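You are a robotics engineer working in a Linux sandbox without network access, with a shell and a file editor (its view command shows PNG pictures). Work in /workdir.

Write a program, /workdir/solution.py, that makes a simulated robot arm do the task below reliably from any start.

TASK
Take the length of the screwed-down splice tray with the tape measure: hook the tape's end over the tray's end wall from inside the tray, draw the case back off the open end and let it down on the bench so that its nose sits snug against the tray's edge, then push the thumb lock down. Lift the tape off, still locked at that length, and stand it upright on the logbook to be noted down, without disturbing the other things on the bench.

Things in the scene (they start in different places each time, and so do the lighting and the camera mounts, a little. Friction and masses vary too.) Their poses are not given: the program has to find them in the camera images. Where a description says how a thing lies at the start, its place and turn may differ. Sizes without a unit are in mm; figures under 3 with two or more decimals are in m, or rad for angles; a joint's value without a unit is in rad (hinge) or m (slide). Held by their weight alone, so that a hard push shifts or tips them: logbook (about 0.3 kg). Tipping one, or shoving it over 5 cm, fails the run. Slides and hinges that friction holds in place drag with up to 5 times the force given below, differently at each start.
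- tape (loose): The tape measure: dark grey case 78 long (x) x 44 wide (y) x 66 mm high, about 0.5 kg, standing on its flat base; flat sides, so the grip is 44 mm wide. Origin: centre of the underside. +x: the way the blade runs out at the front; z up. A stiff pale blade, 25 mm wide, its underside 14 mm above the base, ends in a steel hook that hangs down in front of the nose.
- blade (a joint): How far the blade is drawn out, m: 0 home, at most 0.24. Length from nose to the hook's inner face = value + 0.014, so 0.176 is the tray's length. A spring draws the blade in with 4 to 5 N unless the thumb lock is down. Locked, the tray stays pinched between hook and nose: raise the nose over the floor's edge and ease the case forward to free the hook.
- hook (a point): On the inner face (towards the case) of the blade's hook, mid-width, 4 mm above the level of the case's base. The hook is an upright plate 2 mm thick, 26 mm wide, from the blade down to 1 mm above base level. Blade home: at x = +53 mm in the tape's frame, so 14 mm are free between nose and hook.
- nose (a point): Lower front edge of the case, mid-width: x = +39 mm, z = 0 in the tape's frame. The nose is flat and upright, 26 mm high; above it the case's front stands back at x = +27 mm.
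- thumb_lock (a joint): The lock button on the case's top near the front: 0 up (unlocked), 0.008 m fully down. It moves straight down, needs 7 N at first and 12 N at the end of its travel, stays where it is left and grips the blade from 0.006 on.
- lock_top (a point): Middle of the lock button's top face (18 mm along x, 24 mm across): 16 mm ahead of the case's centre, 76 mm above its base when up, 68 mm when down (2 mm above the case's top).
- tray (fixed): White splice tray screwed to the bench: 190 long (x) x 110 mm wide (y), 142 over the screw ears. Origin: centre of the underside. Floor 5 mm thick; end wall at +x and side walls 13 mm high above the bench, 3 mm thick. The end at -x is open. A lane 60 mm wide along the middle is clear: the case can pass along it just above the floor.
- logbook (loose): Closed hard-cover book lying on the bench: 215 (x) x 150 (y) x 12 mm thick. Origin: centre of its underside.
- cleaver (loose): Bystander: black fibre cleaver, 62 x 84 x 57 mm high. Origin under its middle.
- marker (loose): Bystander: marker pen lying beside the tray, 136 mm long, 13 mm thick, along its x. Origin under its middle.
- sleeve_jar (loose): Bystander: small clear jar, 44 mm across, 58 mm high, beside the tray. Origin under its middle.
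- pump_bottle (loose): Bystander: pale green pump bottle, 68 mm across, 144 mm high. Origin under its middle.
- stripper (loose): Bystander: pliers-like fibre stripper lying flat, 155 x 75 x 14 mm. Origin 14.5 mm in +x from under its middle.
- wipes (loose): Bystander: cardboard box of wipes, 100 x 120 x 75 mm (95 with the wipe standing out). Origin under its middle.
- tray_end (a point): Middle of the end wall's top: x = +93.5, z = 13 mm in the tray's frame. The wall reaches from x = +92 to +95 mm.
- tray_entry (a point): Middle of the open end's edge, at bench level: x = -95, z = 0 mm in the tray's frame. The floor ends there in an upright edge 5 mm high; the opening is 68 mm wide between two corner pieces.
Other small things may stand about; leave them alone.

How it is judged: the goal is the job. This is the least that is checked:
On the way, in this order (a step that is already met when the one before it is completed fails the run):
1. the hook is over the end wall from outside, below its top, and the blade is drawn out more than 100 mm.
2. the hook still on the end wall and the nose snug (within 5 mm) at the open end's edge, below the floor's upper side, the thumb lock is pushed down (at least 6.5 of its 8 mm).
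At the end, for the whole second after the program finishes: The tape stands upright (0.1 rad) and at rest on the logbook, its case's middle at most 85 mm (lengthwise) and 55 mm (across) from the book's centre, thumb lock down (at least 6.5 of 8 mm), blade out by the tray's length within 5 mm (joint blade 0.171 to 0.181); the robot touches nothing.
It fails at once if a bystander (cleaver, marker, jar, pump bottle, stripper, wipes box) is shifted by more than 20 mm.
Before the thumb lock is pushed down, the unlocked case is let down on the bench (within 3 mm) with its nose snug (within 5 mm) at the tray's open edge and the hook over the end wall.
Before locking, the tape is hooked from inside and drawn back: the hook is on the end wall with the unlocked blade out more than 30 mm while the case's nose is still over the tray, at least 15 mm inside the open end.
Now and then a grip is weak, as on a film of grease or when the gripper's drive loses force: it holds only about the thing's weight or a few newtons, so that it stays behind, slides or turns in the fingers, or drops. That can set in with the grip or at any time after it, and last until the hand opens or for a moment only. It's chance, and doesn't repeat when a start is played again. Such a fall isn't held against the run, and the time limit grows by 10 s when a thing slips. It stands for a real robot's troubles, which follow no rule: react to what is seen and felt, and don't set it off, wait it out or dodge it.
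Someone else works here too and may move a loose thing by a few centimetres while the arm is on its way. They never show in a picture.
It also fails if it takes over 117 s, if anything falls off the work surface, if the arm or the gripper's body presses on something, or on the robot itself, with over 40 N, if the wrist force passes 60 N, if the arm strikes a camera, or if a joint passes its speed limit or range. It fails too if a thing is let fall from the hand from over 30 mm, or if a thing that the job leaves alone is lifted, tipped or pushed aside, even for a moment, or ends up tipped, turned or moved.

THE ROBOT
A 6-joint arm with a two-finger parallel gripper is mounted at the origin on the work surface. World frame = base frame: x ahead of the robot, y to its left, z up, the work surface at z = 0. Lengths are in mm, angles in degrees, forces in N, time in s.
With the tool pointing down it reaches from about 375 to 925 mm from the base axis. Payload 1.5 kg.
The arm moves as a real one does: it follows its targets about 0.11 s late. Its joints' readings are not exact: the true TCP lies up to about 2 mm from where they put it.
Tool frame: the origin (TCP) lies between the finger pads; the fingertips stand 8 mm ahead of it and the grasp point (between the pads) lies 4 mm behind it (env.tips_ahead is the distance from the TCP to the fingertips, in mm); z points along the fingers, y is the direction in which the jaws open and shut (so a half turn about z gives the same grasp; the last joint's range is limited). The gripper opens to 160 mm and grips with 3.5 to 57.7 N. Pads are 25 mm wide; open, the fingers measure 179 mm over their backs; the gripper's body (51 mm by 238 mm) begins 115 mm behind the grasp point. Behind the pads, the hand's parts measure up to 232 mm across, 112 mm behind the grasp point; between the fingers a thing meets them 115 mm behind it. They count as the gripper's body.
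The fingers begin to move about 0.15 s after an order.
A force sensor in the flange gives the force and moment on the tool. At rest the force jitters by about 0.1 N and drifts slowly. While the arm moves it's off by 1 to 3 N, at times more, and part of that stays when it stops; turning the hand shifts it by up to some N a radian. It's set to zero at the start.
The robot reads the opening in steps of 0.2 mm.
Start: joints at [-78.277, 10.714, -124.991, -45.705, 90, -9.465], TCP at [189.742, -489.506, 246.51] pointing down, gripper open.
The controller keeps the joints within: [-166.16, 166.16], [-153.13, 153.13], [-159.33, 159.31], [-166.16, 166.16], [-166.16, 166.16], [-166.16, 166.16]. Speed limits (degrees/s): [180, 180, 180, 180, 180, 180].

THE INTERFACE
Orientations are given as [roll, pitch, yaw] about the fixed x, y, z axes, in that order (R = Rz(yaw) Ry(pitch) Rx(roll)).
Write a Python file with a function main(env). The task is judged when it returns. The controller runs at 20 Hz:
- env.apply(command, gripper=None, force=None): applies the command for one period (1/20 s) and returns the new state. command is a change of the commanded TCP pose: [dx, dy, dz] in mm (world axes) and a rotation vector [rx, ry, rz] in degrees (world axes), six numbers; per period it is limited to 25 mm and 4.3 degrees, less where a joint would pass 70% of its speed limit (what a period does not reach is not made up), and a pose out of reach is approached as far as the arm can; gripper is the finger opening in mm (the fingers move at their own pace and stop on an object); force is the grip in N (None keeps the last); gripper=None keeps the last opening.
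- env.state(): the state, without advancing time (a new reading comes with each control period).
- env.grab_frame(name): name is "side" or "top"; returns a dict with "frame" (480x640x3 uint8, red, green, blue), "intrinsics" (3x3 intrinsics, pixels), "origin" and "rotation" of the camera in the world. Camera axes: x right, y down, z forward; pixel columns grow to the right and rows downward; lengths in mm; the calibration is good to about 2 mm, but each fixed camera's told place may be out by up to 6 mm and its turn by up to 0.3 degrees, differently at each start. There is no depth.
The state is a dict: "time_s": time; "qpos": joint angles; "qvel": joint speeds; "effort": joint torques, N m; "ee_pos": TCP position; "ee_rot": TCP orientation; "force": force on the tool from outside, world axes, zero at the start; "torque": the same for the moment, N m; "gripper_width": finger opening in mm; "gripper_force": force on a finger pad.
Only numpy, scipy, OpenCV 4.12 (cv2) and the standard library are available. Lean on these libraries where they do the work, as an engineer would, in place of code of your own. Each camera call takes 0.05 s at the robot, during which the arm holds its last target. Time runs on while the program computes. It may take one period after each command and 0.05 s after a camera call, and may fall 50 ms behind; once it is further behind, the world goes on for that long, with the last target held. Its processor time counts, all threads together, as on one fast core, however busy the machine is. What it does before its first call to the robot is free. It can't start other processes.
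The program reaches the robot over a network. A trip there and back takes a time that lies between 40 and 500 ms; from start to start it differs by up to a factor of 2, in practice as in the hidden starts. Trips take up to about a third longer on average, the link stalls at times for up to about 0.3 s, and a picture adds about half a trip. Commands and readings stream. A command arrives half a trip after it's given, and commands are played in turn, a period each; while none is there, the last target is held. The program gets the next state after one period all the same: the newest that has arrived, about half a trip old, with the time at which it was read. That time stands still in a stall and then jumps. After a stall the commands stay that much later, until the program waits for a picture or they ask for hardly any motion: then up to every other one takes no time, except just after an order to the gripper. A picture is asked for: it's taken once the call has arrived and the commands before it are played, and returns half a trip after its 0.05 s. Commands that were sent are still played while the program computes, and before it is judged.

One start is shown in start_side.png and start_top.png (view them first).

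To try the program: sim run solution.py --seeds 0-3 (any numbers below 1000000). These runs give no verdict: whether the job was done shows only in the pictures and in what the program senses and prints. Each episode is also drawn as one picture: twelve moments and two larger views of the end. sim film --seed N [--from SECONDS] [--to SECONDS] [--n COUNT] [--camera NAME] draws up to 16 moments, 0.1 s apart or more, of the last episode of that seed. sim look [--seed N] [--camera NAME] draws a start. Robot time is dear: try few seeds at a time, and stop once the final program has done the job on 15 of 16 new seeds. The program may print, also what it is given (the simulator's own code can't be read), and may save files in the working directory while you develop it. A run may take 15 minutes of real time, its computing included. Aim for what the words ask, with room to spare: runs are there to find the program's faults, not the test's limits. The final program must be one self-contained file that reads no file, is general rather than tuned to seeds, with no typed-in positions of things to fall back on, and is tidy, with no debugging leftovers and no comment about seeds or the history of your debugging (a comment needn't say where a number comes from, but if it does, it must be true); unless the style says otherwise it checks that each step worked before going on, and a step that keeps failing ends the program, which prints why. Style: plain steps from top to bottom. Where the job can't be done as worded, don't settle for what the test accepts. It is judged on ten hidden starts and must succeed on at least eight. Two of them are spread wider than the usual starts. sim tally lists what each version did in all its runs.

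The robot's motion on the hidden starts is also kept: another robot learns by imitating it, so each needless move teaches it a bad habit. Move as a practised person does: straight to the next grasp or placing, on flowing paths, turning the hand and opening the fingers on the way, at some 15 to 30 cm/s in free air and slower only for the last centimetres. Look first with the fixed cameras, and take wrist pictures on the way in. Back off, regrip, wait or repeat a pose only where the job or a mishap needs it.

View /workdir/start_side.png

View /workdir/start_top.png

```bash
cd /workdir; ls -la; sim --help; sim run --help; sim look --help; sim film --help; nproc; python3 -c "import cv2,scipy,numpy;print(cv2.__version__,scipy.__version__,numpy.__version__)"
```

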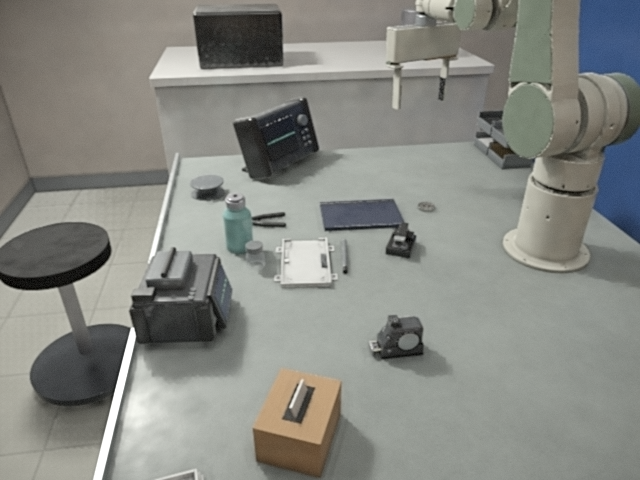

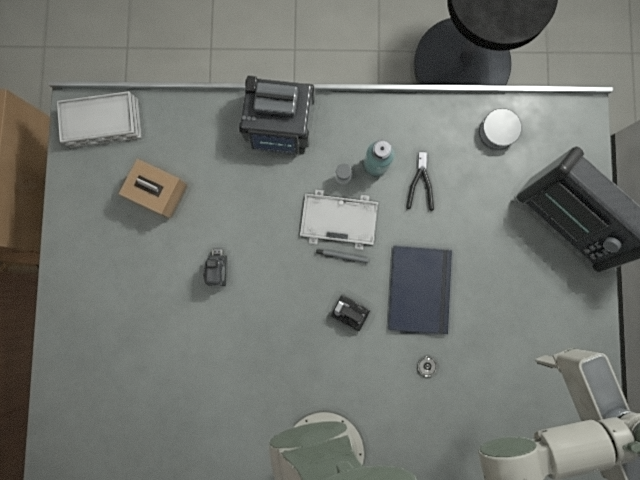

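```text
total 776
drwxr-xr-x  3 agent agent   4096 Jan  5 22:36 .
drwxr-xr-x 23 root  root    4096 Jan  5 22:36 ..
drwxr-xr-x  2 agent agent   4096 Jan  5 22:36 pics
-rw-r--r--  1 agent agent 383719 Jan  1  1970 start_side.png
-rw-r--r--  1 agent agent 394719 Jan  1  1970 start_top.png
usage: sim [-h] {run,look,film,tally} ...

positional arguments:
  {run,look,film,tally}

options:
  -h, --help            show this help message and exit
usage: sim run [-h] [--seeds SEEDS] [--film] program

positional arguments:
  program

options:
  -h, --help     show this help message and exit
  --seeds SEEDS
  --film
usage: sim look [-h] [--seed SEED] [--camera CAMERA]

options:
  -h, --help       show this help message and exit
  --seed SEED
  --camera CAMERA
usage: sim film [-h] [--seed SEED] [--from START] [--to STOP] [--n N]
                [--camera CAMERA]

options:
  -h, --help       show this help message and exit
  --seed SEED
  --from START
  --to STOP
  --n N
  --camera CAMERA
4
4.12.0 1.16.1 2.3.5
```

```bash
cd /workdir; for s in 1 2 3; do sim look --seed $s; done; ls pics; mkdir -p data
cat > cap.py <<'E'
import pickle, time, numpy as np, os
def main(env):
    d={}
    print([a for a in dir(env) if not a.startswith('_')], env.tips_ahead)
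    print(env.state())
    for n in ('top','side'):
        d[n]=[env.grab_frame(n) for _ in range(2)]
        print(n,{k:v for k,v in d[n][0].items() if k!='frame'}, env.state()['time_s'])
    key='%d'%(abs(np.sum(d['top'][0]['origin']))*1000)
    print(key)
    pickle.dump(d,open('/workdir/data/c_%s.pkl'%key,'wb'))
E
sim run cap.py --seeds 0-0; ls data pics
```

```text
picture: /workdir/pics/look_1.png
picture: /workdir/pics/look_2.png
picture: /workdir/pics/look_3.png
look_1.png
look_2.png
look_3.png
seed 0: ran (2.79 s)
  peaks (forces smoothed over 0.04 s; joint_speed as a share of its limit): {'wrist_N': 0.43, 'joint_speed': 0.0}
  printed:
    ['Unreachable', 'apply', 'grab_frame', 'state', 'tips_ahead'] 8.0
    {'time_s': 0.0, 'qpos': array([ -78.27824917,   11.02114195, -125.44784598,  -45.36938484,
             90.00329758,   -9.46584077]), 'qvel': array([ 0.02449587, -0.05946754,  0.03400428, -0.02537324, -0.05141417,
           -0.00172055]), 'effort': array([-8.98943752e-02, -3.14989230e+01,  1.94636319e+01, -5.09631608e+00,
           -1.52622516e-02,  7.27387728e-03]), 'ee_pos': array([ 188.49849755, -483.47412308,  239.08502212]), 'ee_rot': array([-179.81588551,    1.08408659,  -68.81069819]), 'force': array([0., 0., 0.]), 'torque': array([-7.14959641e-05, -1.00597106e-03,  6.08522354e-04]), 'gripper_force': 0.0, 'gripper_width': 159.98399999999998}
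    top {'intrinsics': array([[503.83901369,   0.        , 323.73937151],
           [  0.        , 503.83901369, 237.88242728],
           [  0.        ,   0.        ,   1.        ]]), 'origin': array([ 384.09205709,  -13.08542472, 1311.34990342]), 'rotation': array([-1.72110609e+02, -8.86227196e-02, -9.04197441e+01])} 0.6333
    side {'intrinsics': array([[509.29544403,   0.        , 322.00593638],
           [  0.        , 509.29544403, 239.31640275],
           [  0.        ,   0.        ,   1.        ]]), 'origin': array([702.99665402, 965.60763021, 643.55702724]), 'rotation': array([-119.98746616,   -1.03277018,  172.1664891 ])} 1.3833
    1682356
1 run
data:
c_1682356.pkl

pics:
look_1.png
look_2.png
look_3.png
```

View /workdir/pics/look_1.png

View /workdir/pics/look_2.png

View /workdir/pics/look_3.png

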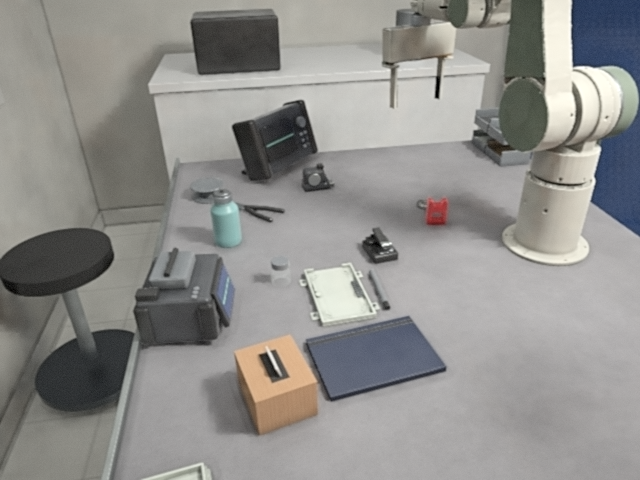

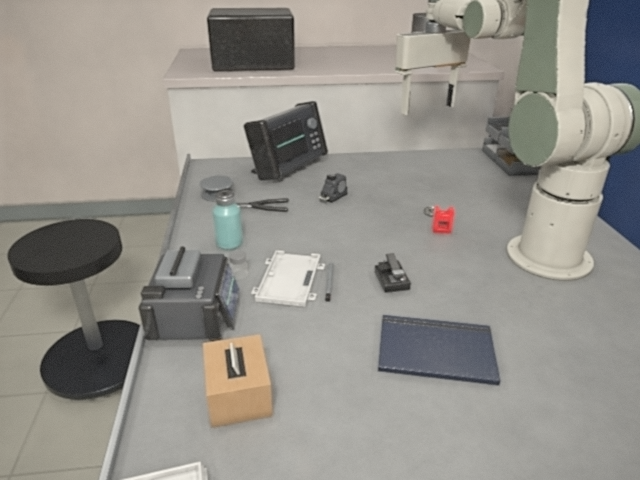

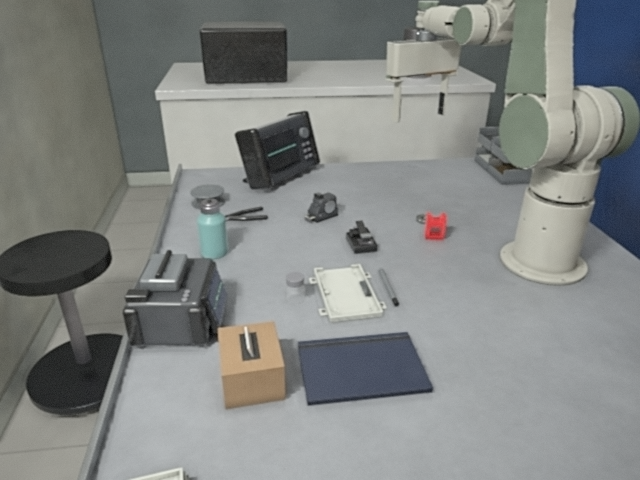

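```bash
cd /workdir; mv data/c_*.pkl data/s0.pkl
cat > cap.py <<'E'
import pickle, numpy as np
def main(env):
    d={n:[env.grab_frame(n)] for n in ('top','side')}
    key='%d'%(abs(np.sum(d['top'][0]['origin']))*1000)
    print('KEY',key)
    pickle.dump(d,open('/workdir/data/c_%s.pkl'%key,'wb'))
E
cat > ren.py <<'E'
import sys,re,os
for l in sys.stdin:
    m=re.match(r'seed (\d+)',l)
    if m: s=m.group(1)
    m=re.search(r'KEY (\d+)',l)
    if m: os.rename(f'data/c_{m.group(1)}.pkl',f'data/s{s}.pkl')
E
time sim run cap.py --seeds 1-23 > o.txt; python3 ren.py < o.txt; ls data
python3 - <<'E'
import pickle,cv2,numpy as np
for k in range(2):
    ims=[pickle.load(open(f'data/s{s}.pkl','rb'))['top'][0]['frame'][...,::-1] for s in range(12*k,12*k+12)]
    cv2.imwrite(f'pics/m{k}.png',np.vstack([np.hstack(ims[i*3:i*3+3]) for i in range(4)]))
E
```

View /workdir/pics/m0.png

View /workdir/pics/m1.png

```text
s0.pkl
s1.pkl
s10.pkl
s11.pkl
s12.pkl
s13.pkl
s14.pkl
s15.pkl
s16.pkl
s17.pkl
s18.pkl
s19.pkl
s2.pkl
s20.pkl
s21.pkl
s22.pkl
s23.pkl
s3.pkl
s4.pkl
s5.pkl
s6.pkl
s7.pkl
s8.pkl
s9.pkl

real	0m13.366s
user	0m0.019s
sys	0m0.000s
```

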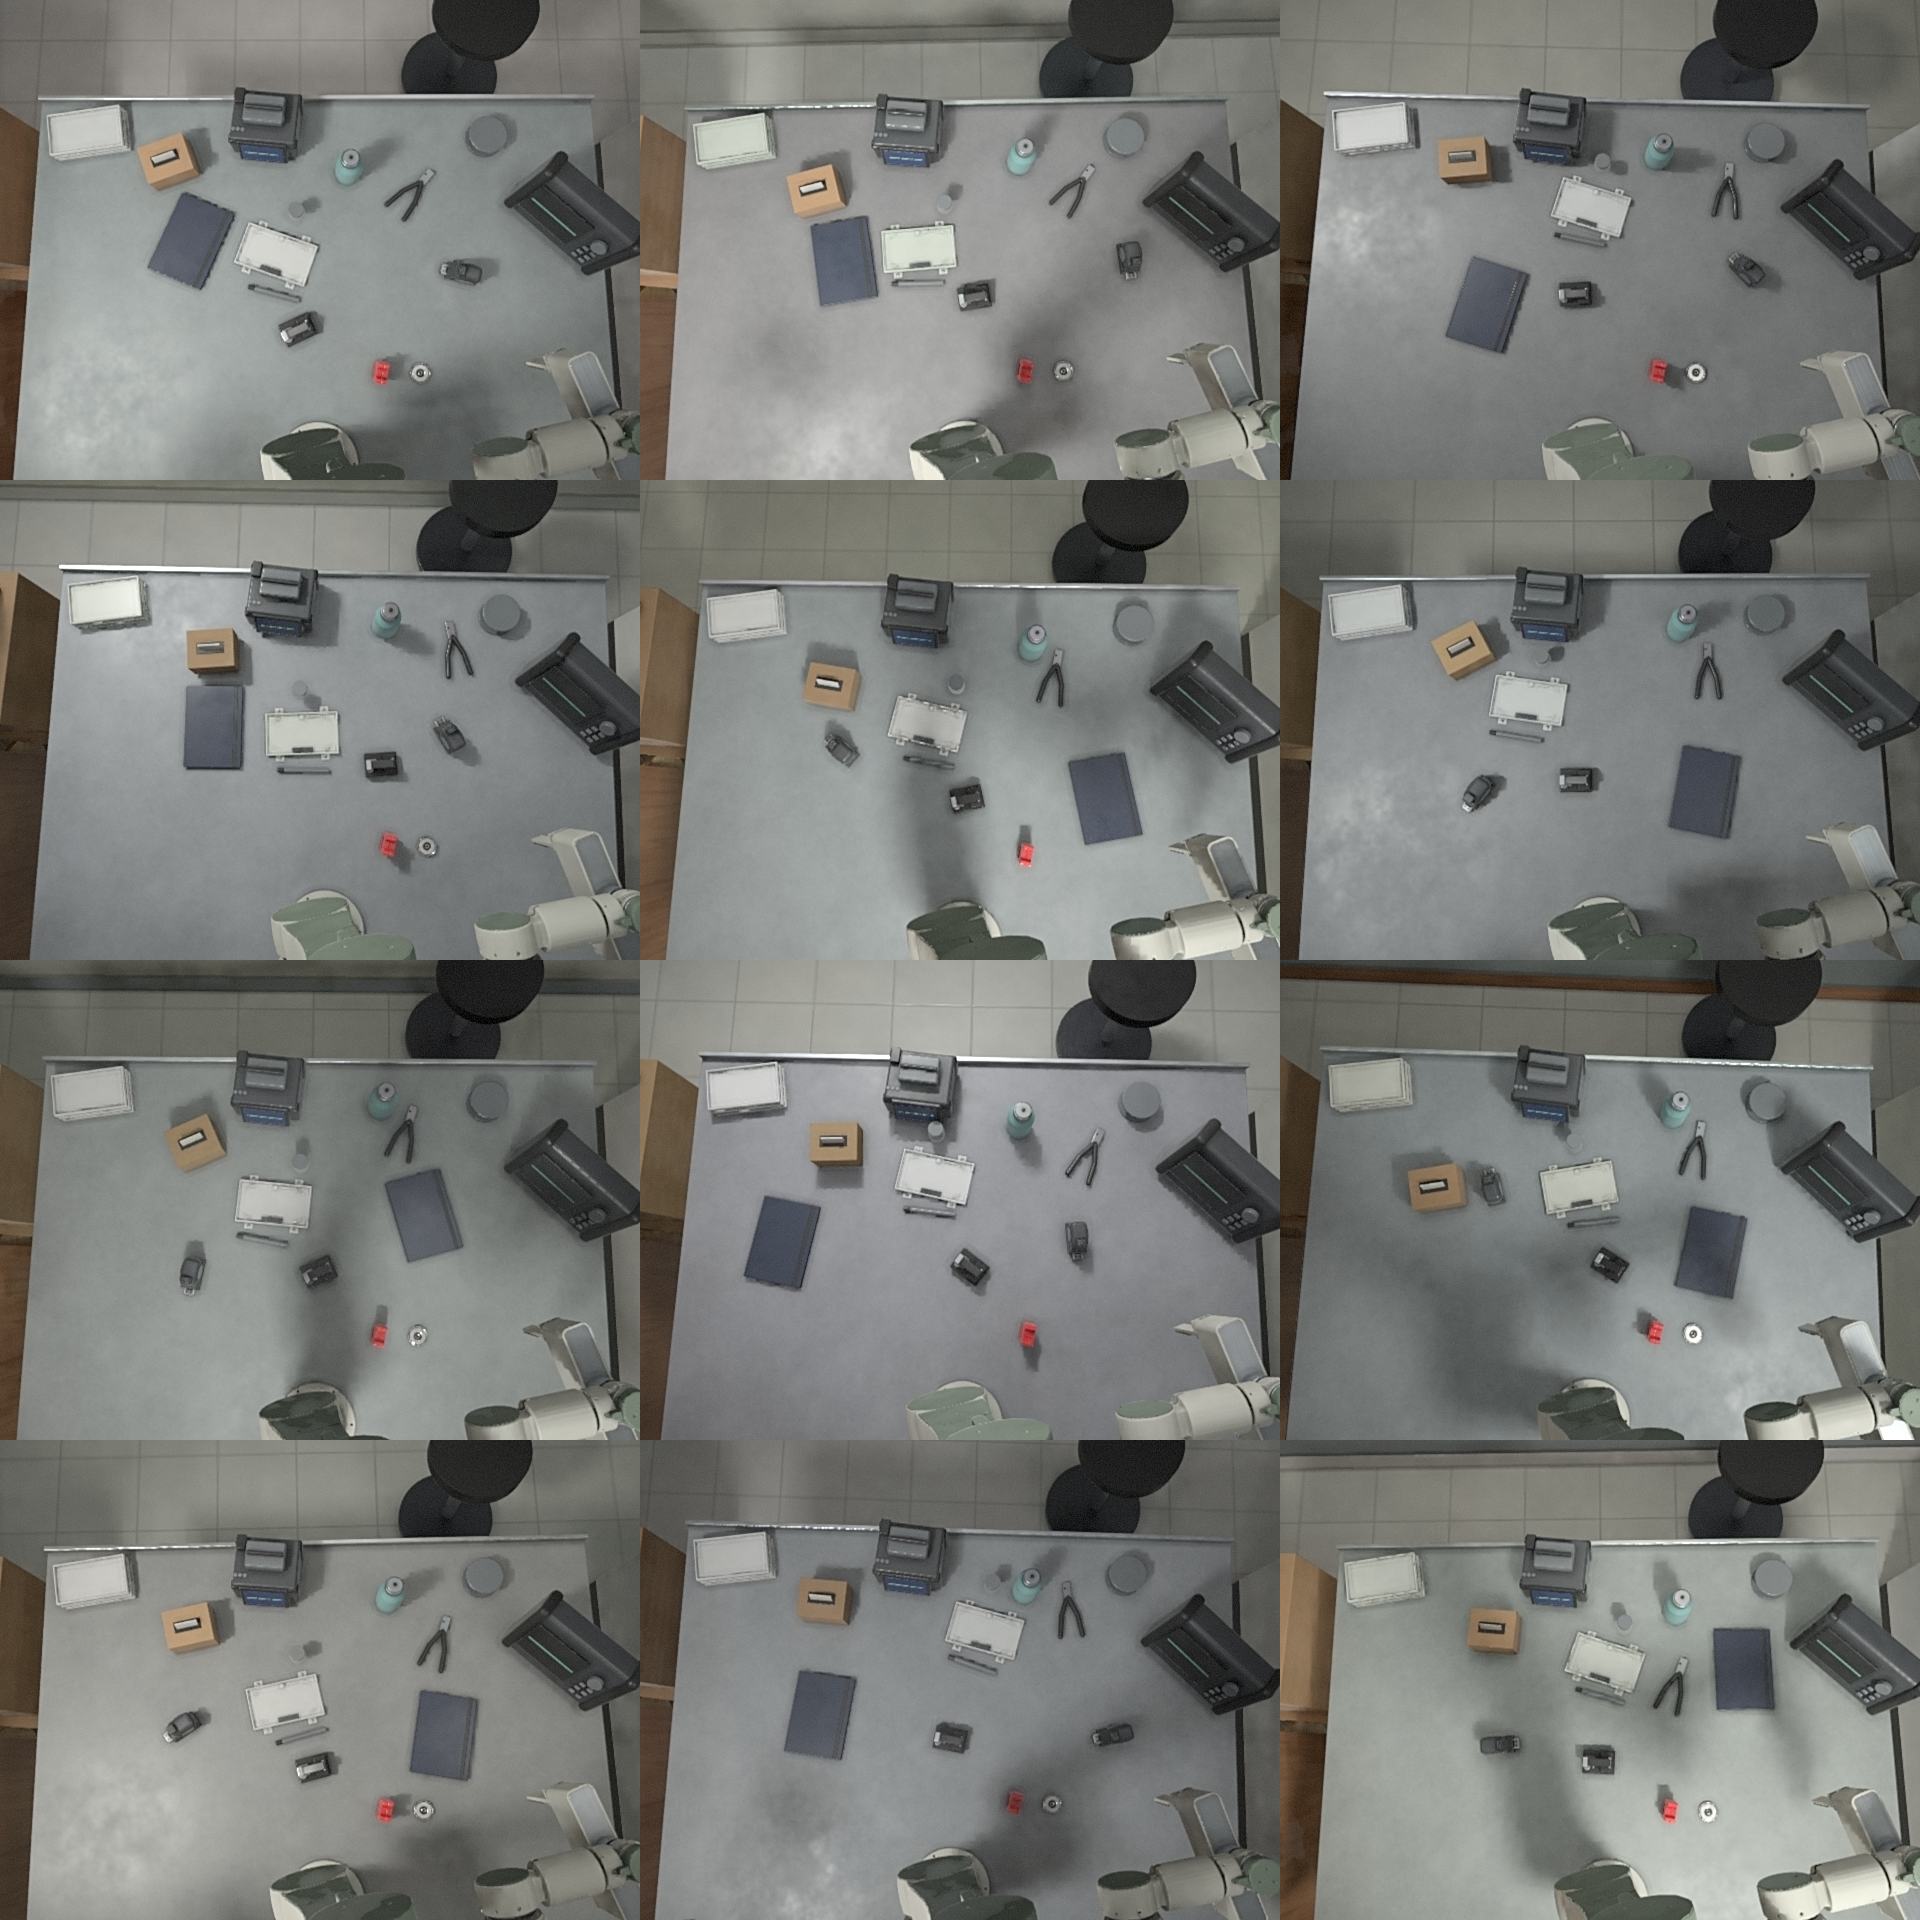

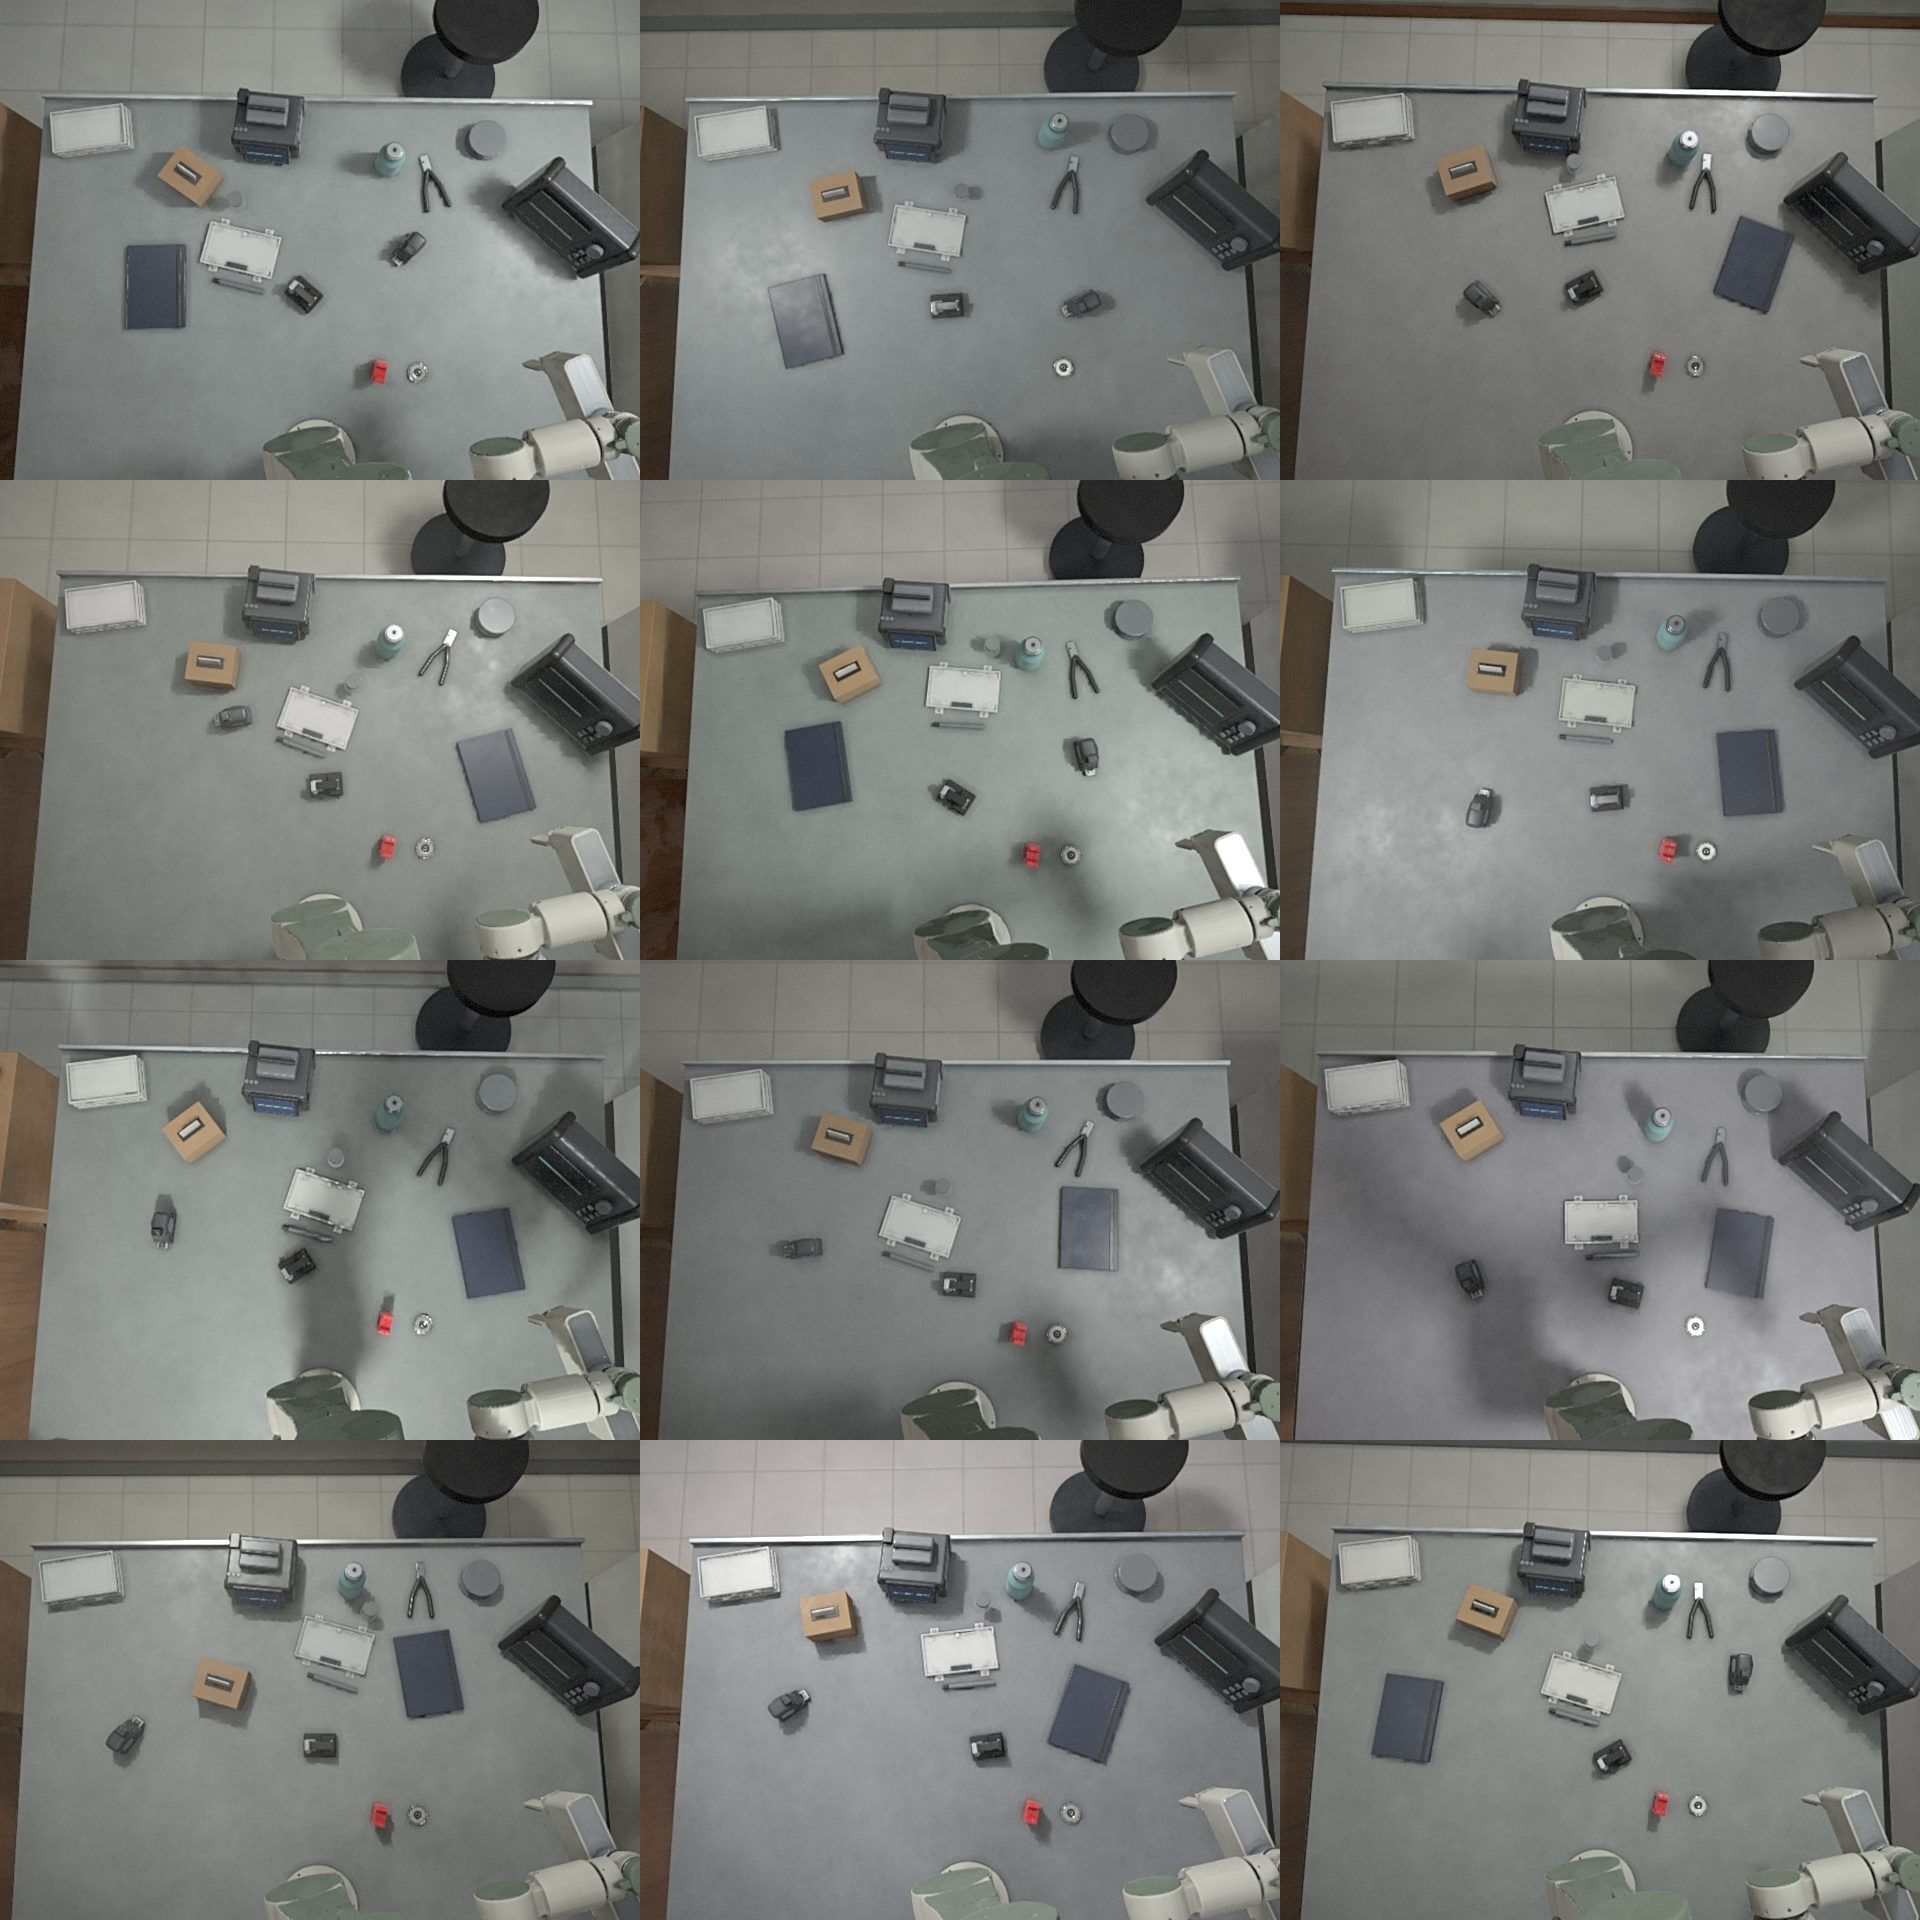

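```bash
cd /workdir; cat > dv.py <<'E'
import pickle,cv2,numpy as np
from scipy.spatial.transform import Rotation as Rot
def load(s):
    d=pickle.load(open(f'data/s{s}.pkl','rb')); return d['top'][0],d['side'][0]
def RR(c): return Rot.from_euler('xyz',c['rotation'],degrees=True).as_matrix()
def proj(c,P):
    q=(np.asarray(P,float)-c['origin'])@RR(c)@c['intrinsics'].T
    return q[...,:2]/q[...,2:]
def back(c,uv,z):
    d=RR(c)@np.linalg.inv(c['intrinsics'])@np.array([*uv,1.]); return c['origin']+d*(z-c['origin'][2])/d[2]
def crop(c,P,r,k):
    u,v=proj(c,P); M=np.array([[1/k,0,u-r],[0,1/k,v-r]])
    return cv2.warpAffine(c['frame'][...,::-1],M,(int(2*r*k),int(2*r*k)),flags=cv2.INTER_CUBIC|cv2.WARP_INVERSE_MAP)
def grid(ims,n):
    ims=list(ims)
    while len(ims)%n: ims.append(0*ims[0])
    return np.vstack([np.hstack(ims[i:i+n]) for i in range(0,len(ims),n)])
tp=[(462,271),(1129,259),(1747,269),(450,737),(841,748),(1479,792),(192,1274),(1077,1240),(1492,1187),(183,1726),(1113,1735),(1499,1745),(408,248),(1081,304),(1481,298),(233,717),(1086,755),(1481,808),(163,1228),(803,1248),(1469,1278),(126,1734),(789,1704),(1740,1673)]
tr=[(277,254),(919,248),(1590,207),(302,734),(927,723),(1528,701),(273,1203),(935,1177),(1579,1186),(286,1702),(985,1631),(1604,1662),(241,250),(927,230),(1584,204),(317,718),(963,689),(1597,703),(323,1199),(920,1226),(1601,1222),(335,1646),(960,1651),(1581,1684)]
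tp=[(u%640,v%480) for u,v in tp]; tr=[(u%640,v%480) for u,v in tr]
E
python3 - <<'E'
from dv import *
a=[];b=[]
for s in range(24):
    t,sd=load(s); P=back(t,tp[s],35); Q=back(t,tr[s],8); print(s,P.round(),Q.round())
    a+=[crop(t,P,30,4),crop(sd,P,40,3)]
    if s<6: b+=[crop(t,Q,48,5),crop(sd,Q,48,5)]
cv2.imwrite('pics/a.png',grid(a,8));cv2.imwrite('pics/b.png',grid(b,4))
E
```

View /workdir/pics/a.png

View /workdir/pics/b.png

```text
0 [ 474. -366.   35.] [523. 105.   8.]
1 [ 493. -427.   35.] [536. 118.   8.]
2 [ 489. -390.   35.] [651.  22.   8.]
3 [ 498. -319.   35.] [499.  66.   8.]
4 [479. 321.  35.] [551. 101.   8.]
5 [366. 304.  35.] [601. 186.   8.]
6 [365. 312.  35.] [551. 114.   8.]
7 [ 457. -282.   35.] [614.  86.   8.]
8 [578. 265.  35.] [591.  42.   8.]
9 [453. 357.  35.] [511.  92.   8.]
10 [ 398. -409.   35.] [667. -74.   8.]
11 [383. 277.  35.] [602.   5.   8.]
12 [ 533. -230.   35.] [529. 204.   8.]
13 [ 382. -302.   35.] [582.  95.   8.]
14 [375. 297.  35.] [629.  42.   8.]
15 [544. 247.  35.] [549.  28.   8.]
16 [ 464. -311.   35.] [650.   2.   8.]
17 [310. 320.  35.] [586.  33.   8.]
18 [449. 423.  35.] [537.  10.   8.]
19 [438. 397.  35.] [498. 101.   8.]
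20 [340. 315.  35.] [484. -21.   8.]
21 [440. 481.  35.] [662. -52.   8.]
22 [493. 450.  35.] [630.  13.   8.]
23 [ 560. -369.   35.] [526.  49.   8.]
```

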